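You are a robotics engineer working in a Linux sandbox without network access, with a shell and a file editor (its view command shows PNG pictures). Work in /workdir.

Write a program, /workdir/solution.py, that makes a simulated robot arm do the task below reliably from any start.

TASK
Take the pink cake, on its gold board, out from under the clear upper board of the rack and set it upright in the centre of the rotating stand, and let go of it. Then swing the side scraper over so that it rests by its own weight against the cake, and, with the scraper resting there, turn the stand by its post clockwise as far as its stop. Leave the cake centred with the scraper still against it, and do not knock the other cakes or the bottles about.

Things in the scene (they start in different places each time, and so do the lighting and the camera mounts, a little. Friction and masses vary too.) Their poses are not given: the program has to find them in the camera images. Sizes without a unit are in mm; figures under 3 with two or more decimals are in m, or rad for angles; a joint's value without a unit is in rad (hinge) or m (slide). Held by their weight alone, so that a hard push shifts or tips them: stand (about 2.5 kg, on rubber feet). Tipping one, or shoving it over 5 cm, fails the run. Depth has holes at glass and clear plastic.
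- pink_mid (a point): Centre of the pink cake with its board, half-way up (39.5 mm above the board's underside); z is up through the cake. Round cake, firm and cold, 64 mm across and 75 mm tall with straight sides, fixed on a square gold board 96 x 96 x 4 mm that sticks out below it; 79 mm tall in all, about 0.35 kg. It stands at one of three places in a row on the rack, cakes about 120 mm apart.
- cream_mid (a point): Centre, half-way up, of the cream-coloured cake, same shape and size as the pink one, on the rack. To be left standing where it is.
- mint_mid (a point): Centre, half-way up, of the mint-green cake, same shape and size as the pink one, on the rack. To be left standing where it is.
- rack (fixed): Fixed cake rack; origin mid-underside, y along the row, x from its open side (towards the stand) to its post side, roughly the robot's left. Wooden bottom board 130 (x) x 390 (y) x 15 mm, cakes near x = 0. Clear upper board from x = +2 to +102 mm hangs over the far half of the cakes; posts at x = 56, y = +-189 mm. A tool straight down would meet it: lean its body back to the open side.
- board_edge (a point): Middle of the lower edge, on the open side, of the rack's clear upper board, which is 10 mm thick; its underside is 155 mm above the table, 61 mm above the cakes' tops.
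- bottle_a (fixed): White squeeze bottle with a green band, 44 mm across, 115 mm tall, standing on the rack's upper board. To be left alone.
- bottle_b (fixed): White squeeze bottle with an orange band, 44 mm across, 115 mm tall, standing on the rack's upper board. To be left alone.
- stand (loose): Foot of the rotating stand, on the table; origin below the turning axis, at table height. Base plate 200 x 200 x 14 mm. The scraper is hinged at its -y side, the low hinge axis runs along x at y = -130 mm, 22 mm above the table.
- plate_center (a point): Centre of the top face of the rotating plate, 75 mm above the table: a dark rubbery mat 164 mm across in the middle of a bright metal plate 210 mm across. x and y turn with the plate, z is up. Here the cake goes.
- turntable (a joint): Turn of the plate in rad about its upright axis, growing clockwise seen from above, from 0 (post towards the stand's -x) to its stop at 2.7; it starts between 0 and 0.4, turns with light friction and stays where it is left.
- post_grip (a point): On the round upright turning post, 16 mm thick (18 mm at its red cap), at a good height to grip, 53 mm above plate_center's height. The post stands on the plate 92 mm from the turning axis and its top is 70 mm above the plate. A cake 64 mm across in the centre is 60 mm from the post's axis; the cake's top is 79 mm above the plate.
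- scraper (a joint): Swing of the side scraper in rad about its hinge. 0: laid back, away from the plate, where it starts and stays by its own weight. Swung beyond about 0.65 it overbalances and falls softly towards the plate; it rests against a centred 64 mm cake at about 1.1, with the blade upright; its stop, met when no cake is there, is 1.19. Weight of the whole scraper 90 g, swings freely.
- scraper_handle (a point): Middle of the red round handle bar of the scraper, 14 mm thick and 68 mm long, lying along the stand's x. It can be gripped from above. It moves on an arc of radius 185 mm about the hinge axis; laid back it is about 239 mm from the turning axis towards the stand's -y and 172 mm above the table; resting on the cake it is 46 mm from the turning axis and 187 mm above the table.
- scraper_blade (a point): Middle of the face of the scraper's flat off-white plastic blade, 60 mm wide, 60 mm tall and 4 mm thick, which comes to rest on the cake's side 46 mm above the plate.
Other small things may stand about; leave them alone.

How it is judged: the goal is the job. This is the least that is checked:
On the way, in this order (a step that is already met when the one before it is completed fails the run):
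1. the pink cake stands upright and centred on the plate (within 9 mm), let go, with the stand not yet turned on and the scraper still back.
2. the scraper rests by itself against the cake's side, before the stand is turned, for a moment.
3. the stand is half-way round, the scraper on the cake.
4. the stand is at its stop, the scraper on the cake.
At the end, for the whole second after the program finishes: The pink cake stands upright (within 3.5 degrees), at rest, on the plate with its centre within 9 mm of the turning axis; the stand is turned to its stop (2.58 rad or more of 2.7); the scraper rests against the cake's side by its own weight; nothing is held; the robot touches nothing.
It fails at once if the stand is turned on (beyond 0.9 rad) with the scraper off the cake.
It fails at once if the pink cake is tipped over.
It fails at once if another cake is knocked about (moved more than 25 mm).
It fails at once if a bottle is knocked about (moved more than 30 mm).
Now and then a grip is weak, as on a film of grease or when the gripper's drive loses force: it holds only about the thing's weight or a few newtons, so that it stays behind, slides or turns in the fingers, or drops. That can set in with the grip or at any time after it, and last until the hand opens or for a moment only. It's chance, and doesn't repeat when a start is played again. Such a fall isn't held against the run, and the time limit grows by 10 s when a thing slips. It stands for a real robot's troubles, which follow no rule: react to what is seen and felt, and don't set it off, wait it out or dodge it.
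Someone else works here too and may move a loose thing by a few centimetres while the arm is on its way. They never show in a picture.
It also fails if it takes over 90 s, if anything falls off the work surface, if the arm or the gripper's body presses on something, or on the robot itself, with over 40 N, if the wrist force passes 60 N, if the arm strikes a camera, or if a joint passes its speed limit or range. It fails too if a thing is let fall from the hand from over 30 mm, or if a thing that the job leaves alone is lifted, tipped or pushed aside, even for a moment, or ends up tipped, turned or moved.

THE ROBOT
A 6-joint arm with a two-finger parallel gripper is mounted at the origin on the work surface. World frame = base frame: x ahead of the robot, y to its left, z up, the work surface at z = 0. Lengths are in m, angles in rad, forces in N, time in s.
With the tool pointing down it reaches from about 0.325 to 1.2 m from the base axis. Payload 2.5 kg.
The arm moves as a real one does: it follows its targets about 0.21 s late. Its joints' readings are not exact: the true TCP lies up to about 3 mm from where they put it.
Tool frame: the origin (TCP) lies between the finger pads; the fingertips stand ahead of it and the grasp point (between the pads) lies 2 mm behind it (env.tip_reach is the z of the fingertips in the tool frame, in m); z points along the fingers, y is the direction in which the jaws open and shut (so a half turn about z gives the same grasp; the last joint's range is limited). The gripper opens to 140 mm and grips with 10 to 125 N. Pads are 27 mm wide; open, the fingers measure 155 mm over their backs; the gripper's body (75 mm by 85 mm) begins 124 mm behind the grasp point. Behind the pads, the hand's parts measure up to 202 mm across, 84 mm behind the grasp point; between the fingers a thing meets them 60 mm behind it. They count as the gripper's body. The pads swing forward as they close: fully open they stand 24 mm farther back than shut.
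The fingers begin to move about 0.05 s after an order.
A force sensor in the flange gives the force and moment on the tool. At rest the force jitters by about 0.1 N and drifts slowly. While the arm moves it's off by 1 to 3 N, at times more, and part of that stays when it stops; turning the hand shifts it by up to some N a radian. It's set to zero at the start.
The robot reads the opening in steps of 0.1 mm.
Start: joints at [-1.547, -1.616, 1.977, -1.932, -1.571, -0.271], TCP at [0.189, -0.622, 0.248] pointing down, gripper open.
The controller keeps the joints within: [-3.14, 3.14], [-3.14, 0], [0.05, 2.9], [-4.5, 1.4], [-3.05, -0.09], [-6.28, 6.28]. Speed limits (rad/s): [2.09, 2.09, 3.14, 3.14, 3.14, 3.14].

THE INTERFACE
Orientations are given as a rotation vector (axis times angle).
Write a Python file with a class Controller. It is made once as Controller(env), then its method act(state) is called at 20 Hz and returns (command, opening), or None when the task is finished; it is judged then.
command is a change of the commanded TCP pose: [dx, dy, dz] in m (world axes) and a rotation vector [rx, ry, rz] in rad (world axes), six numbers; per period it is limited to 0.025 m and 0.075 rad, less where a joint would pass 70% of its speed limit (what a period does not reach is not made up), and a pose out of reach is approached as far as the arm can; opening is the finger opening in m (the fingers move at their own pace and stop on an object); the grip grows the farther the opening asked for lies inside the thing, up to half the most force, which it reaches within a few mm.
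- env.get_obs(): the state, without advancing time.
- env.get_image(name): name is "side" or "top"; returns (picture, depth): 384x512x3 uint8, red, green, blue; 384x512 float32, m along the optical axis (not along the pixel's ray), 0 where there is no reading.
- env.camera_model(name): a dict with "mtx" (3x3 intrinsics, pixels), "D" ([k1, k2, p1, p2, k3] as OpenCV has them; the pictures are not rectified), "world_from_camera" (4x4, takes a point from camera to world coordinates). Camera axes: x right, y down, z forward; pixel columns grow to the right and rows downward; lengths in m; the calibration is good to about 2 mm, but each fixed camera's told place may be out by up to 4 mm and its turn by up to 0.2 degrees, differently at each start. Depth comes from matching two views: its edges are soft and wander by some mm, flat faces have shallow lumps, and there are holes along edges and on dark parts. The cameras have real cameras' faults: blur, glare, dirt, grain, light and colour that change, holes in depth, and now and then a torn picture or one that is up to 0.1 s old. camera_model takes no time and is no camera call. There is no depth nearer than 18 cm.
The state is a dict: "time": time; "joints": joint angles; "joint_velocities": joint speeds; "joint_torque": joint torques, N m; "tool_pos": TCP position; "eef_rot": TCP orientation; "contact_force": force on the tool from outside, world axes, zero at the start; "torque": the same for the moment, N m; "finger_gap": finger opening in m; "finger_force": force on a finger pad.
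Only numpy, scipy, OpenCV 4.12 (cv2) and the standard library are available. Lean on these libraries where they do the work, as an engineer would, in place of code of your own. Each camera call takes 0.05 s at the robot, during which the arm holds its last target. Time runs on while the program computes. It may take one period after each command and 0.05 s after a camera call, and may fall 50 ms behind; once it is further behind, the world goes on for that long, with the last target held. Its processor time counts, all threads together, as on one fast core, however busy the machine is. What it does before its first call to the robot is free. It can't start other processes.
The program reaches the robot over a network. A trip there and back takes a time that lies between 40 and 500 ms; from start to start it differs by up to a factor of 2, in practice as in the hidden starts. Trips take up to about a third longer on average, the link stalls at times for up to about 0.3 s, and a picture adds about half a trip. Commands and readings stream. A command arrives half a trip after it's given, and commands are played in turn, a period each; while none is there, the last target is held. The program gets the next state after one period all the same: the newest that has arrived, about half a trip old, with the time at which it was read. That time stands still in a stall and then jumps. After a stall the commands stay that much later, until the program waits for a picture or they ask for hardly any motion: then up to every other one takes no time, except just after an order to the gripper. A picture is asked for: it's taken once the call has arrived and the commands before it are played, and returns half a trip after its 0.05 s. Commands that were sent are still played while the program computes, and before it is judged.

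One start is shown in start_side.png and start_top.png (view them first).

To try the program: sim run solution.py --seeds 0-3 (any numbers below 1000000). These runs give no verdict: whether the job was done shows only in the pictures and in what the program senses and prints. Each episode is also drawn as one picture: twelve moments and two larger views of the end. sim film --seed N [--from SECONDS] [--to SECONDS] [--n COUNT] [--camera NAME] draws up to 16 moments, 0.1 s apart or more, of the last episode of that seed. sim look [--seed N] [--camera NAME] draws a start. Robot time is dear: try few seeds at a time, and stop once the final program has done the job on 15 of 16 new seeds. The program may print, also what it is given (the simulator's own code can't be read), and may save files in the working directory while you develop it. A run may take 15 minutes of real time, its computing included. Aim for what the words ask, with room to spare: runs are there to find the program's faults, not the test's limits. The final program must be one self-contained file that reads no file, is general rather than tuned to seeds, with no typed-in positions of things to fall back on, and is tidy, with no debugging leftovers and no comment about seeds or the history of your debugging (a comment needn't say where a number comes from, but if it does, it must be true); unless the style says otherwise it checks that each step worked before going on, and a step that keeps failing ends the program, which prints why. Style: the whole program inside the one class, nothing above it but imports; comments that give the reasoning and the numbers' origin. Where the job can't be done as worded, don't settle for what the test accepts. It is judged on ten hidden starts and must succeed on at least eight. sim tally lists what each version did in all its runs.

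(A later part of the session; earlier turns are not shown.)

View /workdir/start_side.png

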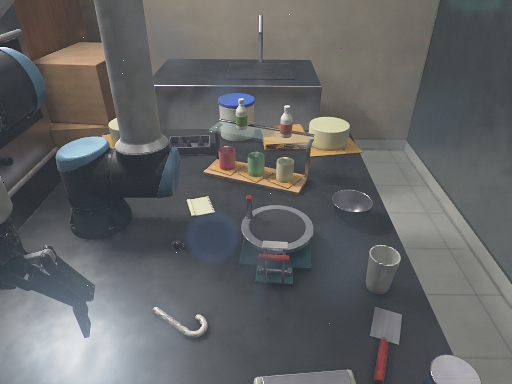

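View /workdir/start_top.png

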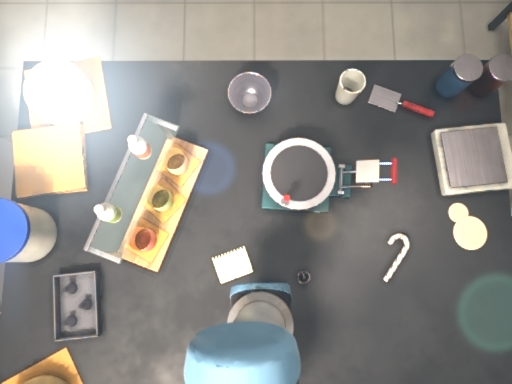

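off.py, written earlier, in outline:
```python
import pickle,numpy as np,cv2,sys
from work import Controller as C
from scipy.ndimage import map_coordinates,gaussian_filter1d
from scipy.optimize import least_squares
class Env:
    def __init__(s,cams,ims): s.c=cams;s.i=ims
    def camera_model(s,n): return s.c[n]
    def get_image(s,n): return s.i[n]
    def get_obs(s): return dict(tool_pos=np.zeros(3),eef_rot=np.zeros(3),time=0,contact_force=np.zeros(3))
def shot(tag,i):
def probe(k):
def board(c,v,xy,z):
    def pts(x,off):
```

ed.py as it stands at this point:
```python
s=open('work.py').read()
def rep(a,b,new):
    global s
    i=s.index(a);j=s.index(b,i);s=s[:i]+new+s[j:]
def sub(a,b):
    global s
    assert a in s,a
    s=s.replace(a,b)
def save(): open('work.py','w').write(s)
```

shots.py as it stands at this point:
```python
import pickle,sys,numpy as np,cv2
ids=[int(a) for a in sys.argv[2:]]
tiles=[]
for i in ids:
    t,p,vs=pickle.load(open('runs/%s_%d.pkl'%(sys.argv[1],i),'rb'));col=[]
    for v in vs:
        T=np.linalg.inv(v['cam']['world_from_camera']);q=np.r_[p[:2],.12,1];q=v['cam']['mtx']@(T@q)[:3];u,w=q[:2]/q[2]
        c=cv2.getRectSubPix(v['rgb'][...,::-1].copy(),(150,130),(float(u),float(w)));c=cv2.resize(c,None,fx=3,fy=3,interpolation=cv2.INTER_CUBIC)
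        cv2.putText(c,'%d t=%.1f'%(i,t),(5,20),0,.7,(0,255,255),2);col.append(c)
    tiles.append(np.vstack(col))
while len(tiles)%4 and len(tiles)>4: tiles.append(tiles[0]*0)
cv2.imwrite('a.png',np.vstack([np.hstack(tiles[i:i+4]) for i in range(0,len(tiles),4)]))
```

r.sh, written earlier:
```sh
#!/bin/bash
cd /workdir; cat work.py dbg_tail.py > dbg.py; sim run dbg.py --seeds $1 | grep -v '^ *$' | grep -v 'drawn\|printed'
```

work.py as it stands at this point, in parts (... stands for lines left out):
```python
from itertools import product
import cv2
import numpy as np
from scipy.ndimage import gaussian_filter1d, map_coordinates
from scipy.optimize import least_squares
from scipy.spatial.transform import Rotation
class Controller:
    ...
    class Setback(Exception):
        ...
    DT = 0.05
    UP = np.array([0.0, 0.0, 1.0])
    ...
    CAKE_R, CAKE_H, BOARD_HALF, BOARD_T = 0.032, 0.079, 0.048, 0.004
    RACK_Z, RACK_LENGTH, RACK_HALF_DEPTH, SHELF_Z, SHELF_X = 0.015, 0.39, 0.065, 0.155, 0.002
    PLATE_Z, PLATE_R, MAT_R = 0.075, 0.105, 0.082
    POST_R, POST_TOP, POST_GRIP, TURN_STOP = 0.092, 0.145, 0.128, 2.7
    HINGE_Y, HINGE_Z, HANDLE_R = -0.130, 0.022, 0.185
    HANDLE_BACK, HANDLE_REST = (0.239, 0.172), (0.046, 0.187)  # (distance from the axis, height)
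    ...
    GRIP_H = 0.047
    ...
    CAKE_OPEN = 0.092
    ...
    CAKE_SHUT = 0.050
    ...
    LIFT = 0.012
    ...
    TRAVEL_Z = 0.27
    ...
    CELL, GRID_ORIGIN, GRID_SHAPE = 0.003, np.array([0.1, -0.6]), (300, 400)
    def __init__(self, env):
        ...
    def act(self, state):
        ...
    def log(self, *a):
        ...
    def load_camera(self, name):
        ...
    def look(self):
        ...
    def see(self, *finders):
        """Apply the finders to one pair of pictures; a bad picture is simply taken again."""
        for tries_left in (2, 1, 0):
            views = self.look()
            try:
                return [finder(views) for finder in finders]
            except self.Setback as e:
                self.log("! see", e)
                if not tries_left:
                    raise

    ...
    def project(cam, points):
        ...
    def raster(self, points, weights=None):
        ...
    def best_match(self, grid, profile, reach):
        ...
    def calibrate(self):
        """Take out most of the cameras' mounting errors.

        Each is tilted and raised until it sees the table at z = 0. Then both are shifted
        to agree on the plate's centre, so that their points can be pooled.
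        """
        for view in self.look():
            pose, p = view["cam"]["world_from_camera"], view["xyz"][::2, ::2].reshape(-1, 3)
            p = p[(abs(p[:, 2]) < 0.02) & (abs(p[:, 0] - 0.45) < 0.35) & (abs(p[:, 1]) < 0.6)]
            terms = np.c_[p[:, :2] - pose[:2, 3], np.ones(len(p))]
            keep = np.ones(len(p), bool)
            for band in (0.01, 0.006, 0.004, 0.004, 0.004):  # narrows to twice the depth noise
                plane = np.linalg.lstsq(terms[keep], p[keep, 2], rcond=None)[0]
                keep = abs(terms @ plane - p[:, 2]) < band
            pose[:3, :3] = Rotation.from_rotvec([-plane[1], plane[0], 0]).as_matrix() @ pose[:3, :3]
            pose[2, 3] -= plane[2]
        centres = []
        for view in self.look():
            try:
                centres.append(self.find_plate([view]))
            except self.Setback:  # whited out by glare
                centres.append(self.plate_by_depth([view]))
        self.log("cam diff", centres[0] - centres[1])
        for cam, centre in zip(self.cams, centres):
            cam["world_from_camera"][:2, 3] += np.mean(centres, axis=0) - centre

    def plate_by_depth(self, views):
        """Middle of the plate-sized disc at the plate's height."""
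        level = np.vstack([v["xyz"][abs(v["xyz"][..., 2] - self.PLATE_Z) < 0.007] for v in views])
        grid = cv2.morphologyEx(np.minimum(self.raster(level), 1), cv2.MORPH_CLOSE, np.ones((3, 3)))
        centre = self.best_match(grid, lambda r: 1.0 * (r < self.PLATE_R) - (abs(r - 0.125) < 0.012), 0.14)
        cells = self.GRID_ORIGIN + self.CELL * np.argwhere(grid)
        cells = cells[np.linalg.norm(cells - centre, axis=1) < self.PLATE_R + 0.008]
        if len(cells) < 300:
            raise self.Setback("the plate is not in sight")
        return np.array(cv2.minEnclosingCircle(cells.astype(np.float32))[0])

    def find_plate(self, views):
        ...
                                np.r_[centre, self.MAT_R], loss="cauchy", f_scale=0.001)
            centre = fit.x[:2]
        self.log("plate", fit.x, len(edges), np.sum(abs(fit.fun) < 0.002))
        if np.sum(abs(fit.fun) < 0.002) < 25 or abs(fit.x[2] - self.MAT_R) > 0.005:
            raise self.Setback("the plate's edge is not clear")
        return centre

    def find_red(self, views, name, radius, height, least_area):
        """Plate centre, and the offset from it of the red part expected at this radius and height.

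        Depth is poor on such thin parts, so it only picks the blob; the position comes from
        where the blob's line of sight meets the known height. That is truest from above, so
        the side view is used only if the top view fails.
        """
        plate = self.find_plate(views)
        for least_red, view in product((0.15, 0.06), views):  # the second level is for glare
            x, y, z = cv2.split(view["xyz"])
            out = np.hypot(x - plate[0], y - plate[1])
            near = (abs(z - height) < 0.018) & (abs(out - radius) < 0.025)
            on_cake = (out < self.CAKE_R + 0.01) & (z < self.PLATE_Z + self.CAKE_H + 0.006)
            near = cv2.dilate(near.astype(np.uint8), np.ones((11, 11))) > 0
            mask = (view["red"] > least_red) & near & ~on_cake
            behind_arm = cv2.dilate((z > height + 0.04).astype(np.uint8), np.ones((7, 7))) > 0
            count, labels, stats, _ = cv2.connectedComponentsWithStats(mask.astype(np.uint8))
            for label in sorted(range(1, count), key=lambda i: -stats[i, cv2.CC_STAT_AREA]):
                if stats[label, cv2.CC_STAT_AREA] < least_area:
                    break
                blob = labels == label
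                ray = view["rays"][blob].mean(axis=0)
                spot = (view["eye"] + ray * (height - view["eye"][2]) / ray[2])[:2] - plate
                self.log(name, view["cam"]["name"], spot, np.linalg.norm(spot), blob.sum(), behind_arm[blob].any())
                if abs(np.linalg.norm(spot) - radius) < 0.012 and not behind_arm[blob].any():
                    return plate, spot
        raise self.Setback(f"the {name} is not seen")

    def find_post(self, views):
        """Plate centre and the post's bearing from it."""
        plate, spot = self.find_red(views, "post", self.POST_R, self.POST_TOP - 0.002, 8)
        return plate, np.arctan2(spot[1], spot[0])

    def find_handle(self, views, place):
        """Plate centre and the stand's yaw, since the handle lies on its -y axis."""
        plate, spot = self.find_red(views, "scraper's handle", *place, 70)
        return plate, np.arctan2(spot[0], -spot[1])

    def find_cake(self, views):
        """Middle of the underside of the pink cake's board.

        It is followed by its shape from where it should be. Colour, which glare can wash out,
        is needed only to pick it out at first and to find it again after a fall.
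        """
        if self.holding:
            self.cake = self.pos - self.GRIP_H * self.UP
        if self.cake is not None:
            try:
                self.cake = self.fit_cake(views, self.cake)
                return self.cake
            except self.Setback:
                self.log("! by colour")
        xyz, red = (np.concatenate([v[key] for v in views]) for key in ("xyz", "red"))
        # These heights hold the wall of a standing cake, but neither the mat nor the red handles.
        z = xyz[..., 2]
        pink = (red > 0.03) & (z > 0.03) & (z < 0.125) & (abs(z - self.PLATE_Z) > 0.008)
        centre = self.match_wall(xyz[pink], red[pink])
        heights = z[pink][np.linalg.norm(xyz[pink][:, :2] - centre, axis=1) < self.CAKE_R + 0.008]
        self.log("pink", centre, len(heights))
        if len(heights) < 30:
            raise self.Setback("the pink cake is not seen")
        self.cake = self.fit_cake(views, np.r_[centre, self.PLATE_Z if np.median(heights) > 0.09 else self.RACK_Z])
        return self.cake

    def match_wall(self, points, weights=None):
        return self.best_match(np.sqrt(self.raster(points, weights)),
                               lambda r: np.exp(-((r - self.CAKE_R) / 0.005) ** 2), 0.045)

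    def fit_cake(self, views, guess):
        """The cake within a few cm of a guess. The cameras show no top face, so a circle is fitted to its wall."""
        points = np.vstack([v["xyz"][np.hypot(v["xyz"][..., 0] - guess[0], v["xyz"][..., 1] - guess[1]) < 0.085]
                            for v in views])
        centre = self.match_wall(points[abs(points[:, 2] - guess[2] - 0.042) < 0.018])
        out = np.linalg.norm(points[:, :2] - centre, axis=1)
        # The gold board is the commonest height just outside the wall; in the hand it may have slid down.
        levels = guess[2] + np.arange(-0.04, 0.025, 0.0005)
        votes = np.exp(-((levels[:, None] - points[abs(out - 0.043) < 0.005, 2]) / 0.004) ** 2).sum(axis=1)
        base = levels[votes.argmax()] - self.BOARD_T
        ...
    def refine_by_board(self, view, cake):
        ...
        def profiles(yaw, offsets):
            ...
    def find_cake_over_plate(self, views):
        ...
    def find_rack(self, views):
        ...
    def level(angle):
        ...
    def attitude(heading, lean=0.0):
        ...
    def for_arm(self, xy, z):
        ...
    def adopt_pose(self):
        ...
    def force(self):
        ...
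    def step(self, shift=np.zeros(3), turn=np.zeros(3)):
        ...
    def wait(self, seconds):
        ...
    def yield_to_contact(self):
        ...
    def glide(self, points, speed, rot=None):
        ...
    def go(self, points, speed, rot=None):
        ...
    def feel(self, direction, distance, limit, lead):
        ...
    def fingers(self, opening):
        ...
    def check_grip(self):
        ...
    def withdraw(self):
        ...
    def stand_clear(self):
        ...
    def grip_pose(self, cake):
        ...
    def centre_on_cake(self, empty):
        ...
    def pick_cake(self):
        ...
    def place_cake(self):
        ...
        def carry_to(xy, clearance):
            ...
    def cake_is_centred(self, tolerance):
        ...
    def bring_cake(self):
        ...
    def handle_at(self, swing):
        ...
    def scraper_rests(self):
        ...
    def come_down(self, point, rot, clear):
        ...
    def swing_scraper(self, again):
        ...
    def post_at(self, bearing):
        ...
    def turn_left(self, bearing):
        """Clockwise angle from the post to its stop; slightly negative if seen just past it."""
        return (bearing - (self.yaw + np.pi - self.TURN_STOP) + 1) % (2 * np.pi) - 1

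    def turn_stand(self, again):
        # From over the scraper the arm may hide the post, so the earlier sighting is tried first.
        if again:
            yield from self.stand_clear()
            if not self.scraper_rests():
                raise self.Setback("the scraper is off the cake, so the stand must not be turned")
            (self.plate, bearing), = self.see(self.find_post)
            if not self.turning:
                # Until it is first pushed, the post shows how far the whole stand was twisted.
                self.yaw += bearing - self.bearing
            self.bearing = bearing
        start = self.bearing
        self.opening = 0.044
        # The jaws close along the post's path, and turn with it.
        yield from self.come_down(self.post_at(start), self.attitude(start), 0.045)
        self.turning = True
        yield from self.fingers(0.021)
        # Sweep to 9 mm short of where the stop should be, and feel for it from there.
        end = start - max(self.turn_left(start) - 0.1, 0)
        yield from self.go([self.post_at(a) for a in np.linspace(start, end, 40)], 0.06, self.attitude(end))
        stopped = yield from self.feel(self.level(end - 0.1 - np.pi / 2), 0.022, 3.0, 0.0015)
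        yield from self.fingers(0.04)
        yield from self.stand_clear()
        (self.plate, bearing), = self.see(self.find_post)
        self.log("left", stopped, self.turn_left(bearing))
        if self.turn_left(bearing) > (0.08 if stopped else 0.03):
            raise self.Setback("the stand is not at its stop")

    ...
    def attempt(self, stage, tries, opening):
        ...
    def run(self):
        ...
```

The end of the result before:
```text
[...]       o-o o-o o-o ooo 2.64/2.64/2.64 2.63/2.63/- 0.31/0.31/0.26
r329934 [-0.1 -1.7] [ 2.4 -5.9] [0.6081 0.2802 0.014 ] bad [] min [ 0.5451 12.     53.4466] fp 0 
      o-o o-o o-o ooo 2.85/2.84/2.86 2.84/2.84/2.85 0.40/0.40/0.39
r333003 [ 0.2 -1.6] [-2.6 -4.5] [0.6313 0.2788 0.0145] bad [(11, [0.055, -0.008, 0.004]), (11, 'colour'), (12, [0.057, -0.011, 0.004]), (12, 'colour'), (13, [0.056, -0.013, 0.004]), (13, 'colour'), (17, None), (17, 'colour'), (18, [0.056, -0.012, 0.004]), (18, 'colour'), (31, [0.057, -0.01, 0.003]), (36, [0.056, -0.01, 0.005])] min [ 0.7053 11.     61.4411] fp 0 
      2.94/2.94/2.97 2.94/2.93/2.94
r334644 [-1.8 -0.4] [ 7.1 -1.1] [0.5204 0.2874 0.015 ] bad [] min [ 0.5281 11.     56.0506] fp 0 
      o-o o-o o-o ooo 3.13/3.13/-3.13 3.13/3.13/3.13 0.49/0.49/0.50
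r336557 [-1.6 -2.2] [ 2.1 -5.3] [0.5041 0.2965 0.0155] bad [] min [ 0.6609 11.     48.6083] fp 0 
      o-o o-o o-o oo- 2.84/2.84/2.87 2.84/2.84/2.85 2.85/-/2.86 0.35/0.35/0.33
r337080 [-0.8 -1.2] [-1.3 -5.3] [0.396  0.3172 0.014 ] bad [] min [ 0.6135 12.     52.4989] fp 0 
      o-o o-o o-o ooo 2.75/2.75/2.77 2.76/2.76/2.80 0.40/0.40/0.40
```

```bash
cd /workdir; cat > t.py <<'E'
import glob,os
from off import *
for tag in sorted({os.path.basename(f).split('_')[0] for f in glob.glob('runs/*_0.pkl')}):
  o=[]
  for i in (2,len(glob.glob('runs/%s_*.pkl'%tag))-1):
    c,v,p=shot(tag,i)
    try: pl,b=c.find_post(v)
    except c.Setback: continue
    r=[]
    for vs in (v[1:],v):
        P=np.vstack([w['xyz'][abs(w['xyz'][...,2]-.12)<.025] for w in vs])[:,:2]-pl
        P=P[abs(np.linalg.norm(P,axis=1)-.092)<.015]
        a=b+np.arange(-.5,.5,.005);S=.092*c.level(a)[:,:2]
        sc=np.exp(-(np.linalg.norm(P[None]-S[:,None],axis=2)/.009)**2).sum(1)
        r+=[round(float(a[sc.argmax()]-b),3),len(P)]
    o.append(r)
  print(tag,o)
E
python3 t.py
```

```text
r297665 [[0.055, 71, 0.04, 115], [-0.065, 88, -0.04, 181]]
r300205 [[0.085, 68, 0.065, 121], [-0.035, 76, -0.015, 175]]
r304238 [[0.075, 71, 0.05, 111], [-0.035, 85, -0.015, 167]]
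r305970 [[0.03, 53, 0.01, 93], [-0.025, 100, -0.005, 182]]
r307017 [[0.075, 82, 0.055, 135], [-0.015, 93, 0.005, 185]]
r307580 [[0.055, 71, 0.035, 107], [-0.13, 45, 0.03, 146]]
r308798 [[0.065, 93, 0.045, 128], [-0.5, 16, 0.02, 103]]
r308880 [[0.055, 62, 0.035, 92], [-0.035, 101, -0.015, 172]]
r317450 [[0.075, 76, 0.055, 127], [-0.055, 96, -0.03, 166]]
r317849 [[0.04, 72, 0.03, 114], [-0.02, 94, -0.005, 189]]
r328389 [[0.065, 82, 0.045, 114], [-0.05, 97, -0.02, 190]]
r329366 [[0.05, 63, 0.035, 105], [-0.06, 100, -0.03, 189]]
r329934 [[0.06, 67, 0.05, 114], [-0.04, 99, -0.025, 186]]
r333003 [[0.05, 69, 0.035, 113], [0.035, 71, 0.025, 118]]
r334644 [[0.06, 68, 0.055, 103], [-0.025, 105, -0.01, 196]]
r336557 [[0.075, 62, 0.055, 107], [-0.045, 77, -0.015, 166]]
r337080 [[0.035, 71, 0.015, 109], [-0.045, 102, -0.03, 200]]
```

```bash
cd /workdir; cp work.py work_old.py; python3 - <<'E'
from ed import *
rep("    def find_red(","    def find_cake(self",'''    def find_post(self, views):
        """Plate centre and the post's bearing from it, from the points that stand up at its radius."""
        plate, points = self.find_plate(views), []
        for view in views:
            shaft = abs(view["xyz"][..., 2] - (self.POST_TOP - 0.025)) < 0.025
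            rays = view["rays"][shaft]
            # What is seen is the post's near face; its axis lies about 6 mm farther along the ray.
            points.append(view["xyz"][shaft] + 0.006 * rays / np.linalg.norm(rays, axis=1, keepdims=True))
        points = np.vstack(points)[:, :2] - plate
        points = points[abs(np.linalg.norm(points, axis=1) - self.POST_R) < 0.015]
        bearings = np.arange(-0.3, 3.8, 0.005)  # its travel, with room for yaw, but not the scraper's side
        distances = np.linalg.norm(points - self.POST_R * self.level(bearings)[:, None, :2], axis=2)
        votes = np.exp(-(distances / 0.009) ** 2).sum(axis=1)
        self.log("post", bearings[votes.argmax()], votes.max())
        if votes.max() < 15:
            raise self.Setback("the post is not seen")
        return plate, bearings[votes.argmax()]

    def find_handle(self, views, place):
        """Plate centre and the stand's yaw, from the scraper's handle, which lies on its -y axis.

        Depth is poor on so thin a bar, so it only picks the red blob; the position comes from
        where the blob's line of sight meets the expected height. The top view is tried first.
        """
        plate, (radius, height) = self.find_plate(views), place
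        for least_red, view in product((0.15, 0.06), views):  # the second level is for glare
            x, y, z = cv2.split(view["xyz"])
            out = np.hypot(x - plate[0], y - plate[1])
            near = (abs(z - height) < 0.018) & (abs(out - radius) < 0.025)
            near = cv2.dilate(near.astype(np.uint8), np.ones((11, 11))) > 0
            on_cake = (out < self.CAKE_R + 0.01) & (z < self.PLATE_Z + self.CAKE_H + 0.006)
            behind_arm = cv2.dilate((z > height + 0.04).astype(np.uint8), np.ones((7, 7))) > 0
            mask = (view["red"] > least_red) & near & ~on_cake
            count, labels, stats, _ = cv2.connectedComponentsWithStats(mask.astype(np.uint8))
            # The whole bar covers about 200 pixels in either picture.
            for label in 1 + np.flatnonzero(stats[1:, cv2.CC_STAT_AREA] >= 90):
                blob = labels == label
                ray = view["rays"][blob].mean(axis=0)
                spot = (view["eye"] + ray * (height - view["eye"][2]) / ray[2])[:2] - plate
                self.log("handle", view["cam"]["name"], spot, np.linalg.norm(spot), blob.sum(), behind_arm[blob].any())
                if abs(np.linalg.norm(spot) - radius) < 0.012 and not behind_arm[blob].any():
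                    return plate, np.arctan2(spot[0], -spot[1])
        raise self.Setback("the scraper's handle is not seen where it should be")

''')
sub("count, labels, stats, _ = cv2.connectedComponentsWithStats(mask.astype(np.uint8))\n            # The whole","_, labels, stats, _ = cv2.connectedComponentsWithStats(mask.astype(np.uint8))\n            # The whole")
rep("        centres = []\n","        for cam, centre in zip",'''        views = self.look()
        try:
            centres = [self.find_plate([view]) for view in views]
        except self.Setback:  # one picture is whited out by glare; depth alone is a few mm less exact
            centres = [self.plate_by_depth([view]) for view in views]
        self.log("cam diff", centres[0] - centres[1])
''')
sub("        return np.array(cv2.minEnclosingCircle(cells.astype(np.float32))[0])",'''        # The hull bridges what the cake or the scraper hides of the disc.
        m = cv2.moments(cv2.convexHull(np.float32(cells / self.CELL)))
        return self.CELL * np.array([m["m10"], m["m01"]]) / m["m00"]''')
sub("        self.opening = 0.044","        self.opening = 0.05")
sub('''        """Clockwise angle from the post to its stop; slightly negative if seen just past it."""
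        return (bearing - (self.yaw + np.pi - self.TURN_STOP) + 1) % (2 * np.pi) - 1''','''        """Clockwise angle from the post to its stop."""
        return bearing - (self.yaw + np.pi - self.TURN_STOP)''')
save()
E
cat > t.py <<'E'
import glob,os
from off import *
import work_old
for tag in sorted({os.path.basename(f).split('_')[0] for f in glob.glob('runs/*_0.pkl')}):
  o=[]
  c,v,p=shot(tag,2)
  for w in v: o.append(((c.plate_by_depth([w])-c.find_plate(v))*1e3).round(1))
  for i in (2,8,12,len(glob.glob('runs/%s_*.pkl'%tag))-1):
    c,v,p=shot(tag,i);old=work_old.Controller(c.env);q=[];c.log=lambda *a:q.append(a)
    try: pl,b=old.find_post(v)
    except old.Setback: continue
    try: o.append('%.3f(%d)'%((c.find_post(v)[1]-b+1)%(2*np.pi)-1,q[-1][2]))
    except c.Setback: o.append('X')
  print(tag,*o)
E
python3 t.py
```

```text
r297665 [ 0.9 -0.3] [-0.1 -3.8] 0.006(60) -0.006(63) -0.007(56) -0.013(59)
r300205 [-1.6 -0.3] [-0.5 -2.5] 0.032(67) -0.022(62) 0.031(65) 0.021(63)
r304238 [ 0.7 -1.7] [ 1.1 -4. ] 0.010(62) -0.001(67) -0.005(62) 0.016(59)
r305970 [ 1.8 -0.7] [ 1.2 -4. ] -0.015(55) -0.020(54) -0.022(49) 0.021(63)
r307017 [ 0.3 -0.8] [-0.1 -3.7] 0.015(73) 0.012(63) -0.017(76) 0.029(61)
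r307580 [-0.8 -0.9] [ 0.  -1.7] 0.004(58) 0.013(63) 0.004(63) 0.017(31)
r308798 [-0.6  0.3] [ 0.4 -1.7] 0.009(69) 0.009(75) 0.014(70) 0.004(27)
r308880 [-0.3 -0.5] [ 0.1 -2.8] -0.004(55) -0.005(36) -0.002(60) 0.018(65)
r317450 [-1.  -0.9] [-0.6 -2.6] 0.014(69) 0.014(63) 0.018(64) 0.004(52)
r317849 [ 0.3 -1.2] [ 0.8 -2. ] -0.005(63) 0.003(63) 0.009(64) 0.025(62)
r328389 [-0.1 -0.4] [ 0.1 -2.8] 0.002(67) 0.018(66) 0.001(64) 0.006(58)
r329366 [ 0.9 -1.5] [-1.  -1.3] 0.009(60) 0.006(57) 0.003(56) -0.002(61)
r329934 [-0.3 -1.2] [-0.1 -3.5] 0.015(69) 0.003(68) 0.007(68) 0.009(63)
r333003 [-0.5 -1. ] [-0.8 -1.8] 0.004(64) -0.002(61) -0.009(68) -0.010(64)
r334644 [-1.2 -0.4] [ 0.9 -1.3] 0.006(58) 0.008(62) -0.016(59) 0.024(63)
r336557 [-1.2 -1.3] [ 0.1 -2.8] 0.021(58) 0.016(64) 0.014(59) 0.012(69)
r337080 [-0.1 -0.4] [ 0.  -3.1] -0.017(65) -0.014(62) -0.022(70) 0.005(65)
```

```bash
cd /workdir; rm runs/*; ./r.sh 13,20-26; grep -h "placed\|left" runs/*.log | awk '$1>5'
```

```text
seed 13: ran (51.17 s)
  peaks (forces smoothed over 0.04 s; joint_speed as a share of its limit): {'wrist_N': 9.95, 'joint_speed': 0.27}; upsets: ['stand was moved 32 mm at 3.1 s']
    tag r333003
    Done: cake centred, scraper resting on it, stand at its stop.
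seed 20: ran (51.8 s)
  peaks (forces smoothed over 0.04 s; joint_speed as a share of its limit): {'wrist_N': 9.84, 'joint_speed': 0.27}; upsets: ['stand was moved 26 mm at 3.4 s']
    tag r330239
    Done: cake centred, scraper resting on it, stand at its stop.
seed 21: ran (51.38 s)
  peaks (forces smoothed over 0.04 s; joint_speed as a share of its limit): {'wrist_N': 7.5, 'joint_speed': 0.27}
    tag r329818
    Done: cake centred, scraper resting on it, stand at its stop.
    32.77 ! see the scraper's handle is not seen where it should be
seed 22: ran (51.8 s)
  peaks (forces smoothed over 0.04 s; joint_speed as a share of its limit): {'wrist_N': 10.35, 'joint_speed': 0.27}
    tag r303758
    Done: cake centred, scraper resting on it, stand at its stop.
seed 23: ran (53.81 s)
  peaks (forces smoothed over 0.04 s; joint_speed as a share of its limit): {'wrist_N': 9.05, 'joint_speed': 0.28}; upsets: ['stand was moved 27 mm at 3.3 s']
    tag r320531
    Done: cake centred, scraper resting on it, stand at its stop.
seed 24: ran (49.87 s)
  peaks (forces smoothed over 0.04 s; joint_speed as a share of its limit): {'wrist_N': 9.93, 'joint_speed': 0.28}; upsets: ['stand was moved 35 mm at 3.2 s']
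    tag r320874
    Done: cake centred, scraper resting on it, stand at its stop.
seed 25: ran (52.33 s)
  peaks (forces smoothed over 0.04 s; joint_speed as a share of its limit): {'wrist_N': 9.39, 'joint_speed': 0.27}
    tag r306062
    Done: cake centred, scraper resting on it, stand at its stop.
seed 26: ran (57.89 s)
  peaks (forces smoothed over 0.04 s; joint_speed as a share of its limit): {'wrist_N': 10.96, 'joint_speed': 0.26}
    tag r336282
    34.5 s: the scraper does not rest on the cake; trying again
    Done: cake centred, scraper resting on it, stand at its stop.
    34.47 ! see the scraper's handle is not seen where it should be
    34.47 ! see the scraper's handle is not seen where it should be
    34.47 ! see the scraper's handle is not seen where it should be
    34.47 ! setback the scraper does not rest on the cake
8 run
22.57 placed [ 0.0004 -0.0007  0.    ]
49.62 left True 0.0232
49.62 placed [0.0009 0.003  0.0005]
21.82 placed [ 0.0005 -0.0014  0.0005]
50.28 left True -0.0046
50.28 placed [ 0.0029 -0.0005  0.0005]
23.58 placed [ 0.0007 -0.0023  0.0005]
51.67 left True 0.0275
51.67 placed [0.0031 0.0024 0.    ]
21.07 placed [0.0004 0.0001 0.0005]
47.86 left True 0.0330
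47.86 placed [ 0.0006 -0.0001  0.0005]
22.32 placed [ 0.0007 -0.0004  0.    ]
49.39 left True 0.0086
49.39 placed [0.0011 0.0015 0.001 ]
21.74 placed [-0.0006 -0.0008 -0.0005]
49.67 left True 0.0096
49.67 placed [-0.0002 -0.0005  0.0005]
21.81 placed [ 0.0001 -0.0001  0.    ]
49.13 left True 0.0196
49.13 placed [0.0001 0.0011 0.    ]
23.44 placed [ 0.0003 -0.0006  0.    ]
55.76 left True 0.0013
55.76 placed [ 0.0009 -0.0004 -0.0005]
```

```bash
cd /workdir; awk '$1>32 && $1<38' runs/r336282.log; awk '$1>32 && $1<33' runs/r329818.log; grep -h "handle" runs/*.log | awk '$1>28' | cut -c1-70;  python3 shots.py r336282 15 16 17 18; grep -h "placed" runs/*.log | awk '$1>5' >/dev/null
```

View /workdir/a.png

```text
32.77 at [ 0.5499 -0.2028  0.1958] [-0.6563 -1.6906  2.1438 -2.0237 -1.5708 -0.5886]
33.22 gap 0.0550 0.0000
34.47 at [ 0.5499 -0.2028  0.2558] [-0.6547 -1.734   2.0686 -1.9056 -1.5708 -0.5867]
34.47 LOOK 15
34.47 plate [ 0.5531 -0.1488  0.0815] 100 96
34.47 handle side [-0.0005 -0.0395] 0.0395 186 True
34.47 handle side [-0.0027 -0.0402] 0.0403 251 True
34.47 ! see the scraper's handle is not seen where it should be
34.47 LOOK 16
34.47 plate [ 0.5531 -0.1488  0.0815] 98 95
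34.47 handle side [-0.0004 -0.039 ] 0.0390 185 True
34.47 handle side [-0.0022 -0.0385] 0.0386 258 True
34.47 ! see the scraper's handle is not seen where it should be
34.47 LOOK 17
34.47 plate [ 0.5531 -0.1488  0.0815] 99 95
34.47 handle side [-0.0012 -0.0397] 0.0397 178 True
34.47 handle side [-0.003  -0.0397] 0.0398 243 True
34.47 ! see the scraper's handle is not seen where it should be
34.47 ! setback the scraper does not rest on the cake
35.70 gap 0.0400 0.0000
36.01 at [ 0.5499 -0.2028  0.2558] [-0.6546 -1.7345  2.0675 -1.9037 -1.5708 -0.5867]
36.50 at [ 0.5499 -0.2028  0.2558] [-0.6547 -1.7345  2.0674 -1.9037 -1.5708 -0.5867]
32.77 at [ 0.5403 -0.1589  0.2558] [-0.6001 -1.7767  2.1024 -1.8967 -1.5708 -0.5799]
32.77 LOOK 15
32.77 plate [ 0.5436 -0.1059  0.0819] 97 93
32.77 handle side [ 0.0001 -0.043 ] 0.0430 196 True
32.77 handle side [ 0.0003 -0.0431] 0.0431 254 True
32.77 ! see the scraper's handle is not seen where it should be
32.77 LOOK 16
32.77 plate [ 0.5436 -0.1057  0.0816] 96 89
32.77 handle side [-0.0002 -0.0431] 0.0431 198 False
33.33 handle side [ 0.0016 -0.0432] 0.0432 178 False
49.62 handle top [-0.0027 -0.0415] 0.0416 194 False
32.65 handle side [-0.001  -0.0411] 0.0411 172 False
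50.28 handle top [-0.0072 -0.0454] 0.0460 160 False
34.52 handle side [ 0.0022 -0.0439] 0.0440 155 False
51.67 handle side [-0.     -0.0424] 0.0424 159 False
31.73 handle side [ 0.0002 -0.0417] 0.0417 180 False
47.86 handle top [-0.0071 -0.0448] 0.0454 261 False
32.77 handle side [ 0.0001 -0.043 ] 0.0430 196 True
32.77 handle side [ 0.0003 -0.0431] 0.0431 254 True
32.77 ! see the scraper's handle is not seen where it should be
32.77 handle side [-0.0002 -0.0431] 0.0431 198 False
49.39 handle top [-0.0038 -0.0451] 0.0452 209 False
32.65 handle side [ 0.0061 -0.0423] 0.0428 158 False
49.67 handle top [ 0.0025 -0.0458] 0.0458 178 False
32.44 handle side [-0.0035 -0.0438] 0.0439 125 False
49.13 handle top [-0.0087 -0.0439] 0.0448 226 False
34.47 handle side [-0.0005 -0.0395] 0.0395 186 True
34.47 handle side [-0.0027 -0.0402] 0.0403 251 True
34.47 ! see the scraper's handle is not seen where it should be
34.47 handle side [-0.0004 -0.039 ] 0.0390 185 True
34.47 handle side [-0.0022 -0.0385] 0.0386 258 True
34.47 ! see the scraper's handle is not seen where it should be
34.47 handle side [-0.0012 -0.0397] 0.0397 178 True
34.47 handle side [-0.003  -0.0397] 0.0398 243 True
34.47 ! see the scraper's handle is not seen where it should be
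38.35 handle top [-0.0056 -0.0446] 0.0450 187 False
55.76 handle top [-0.0052 -0.0449] 0.0452 202 False
```

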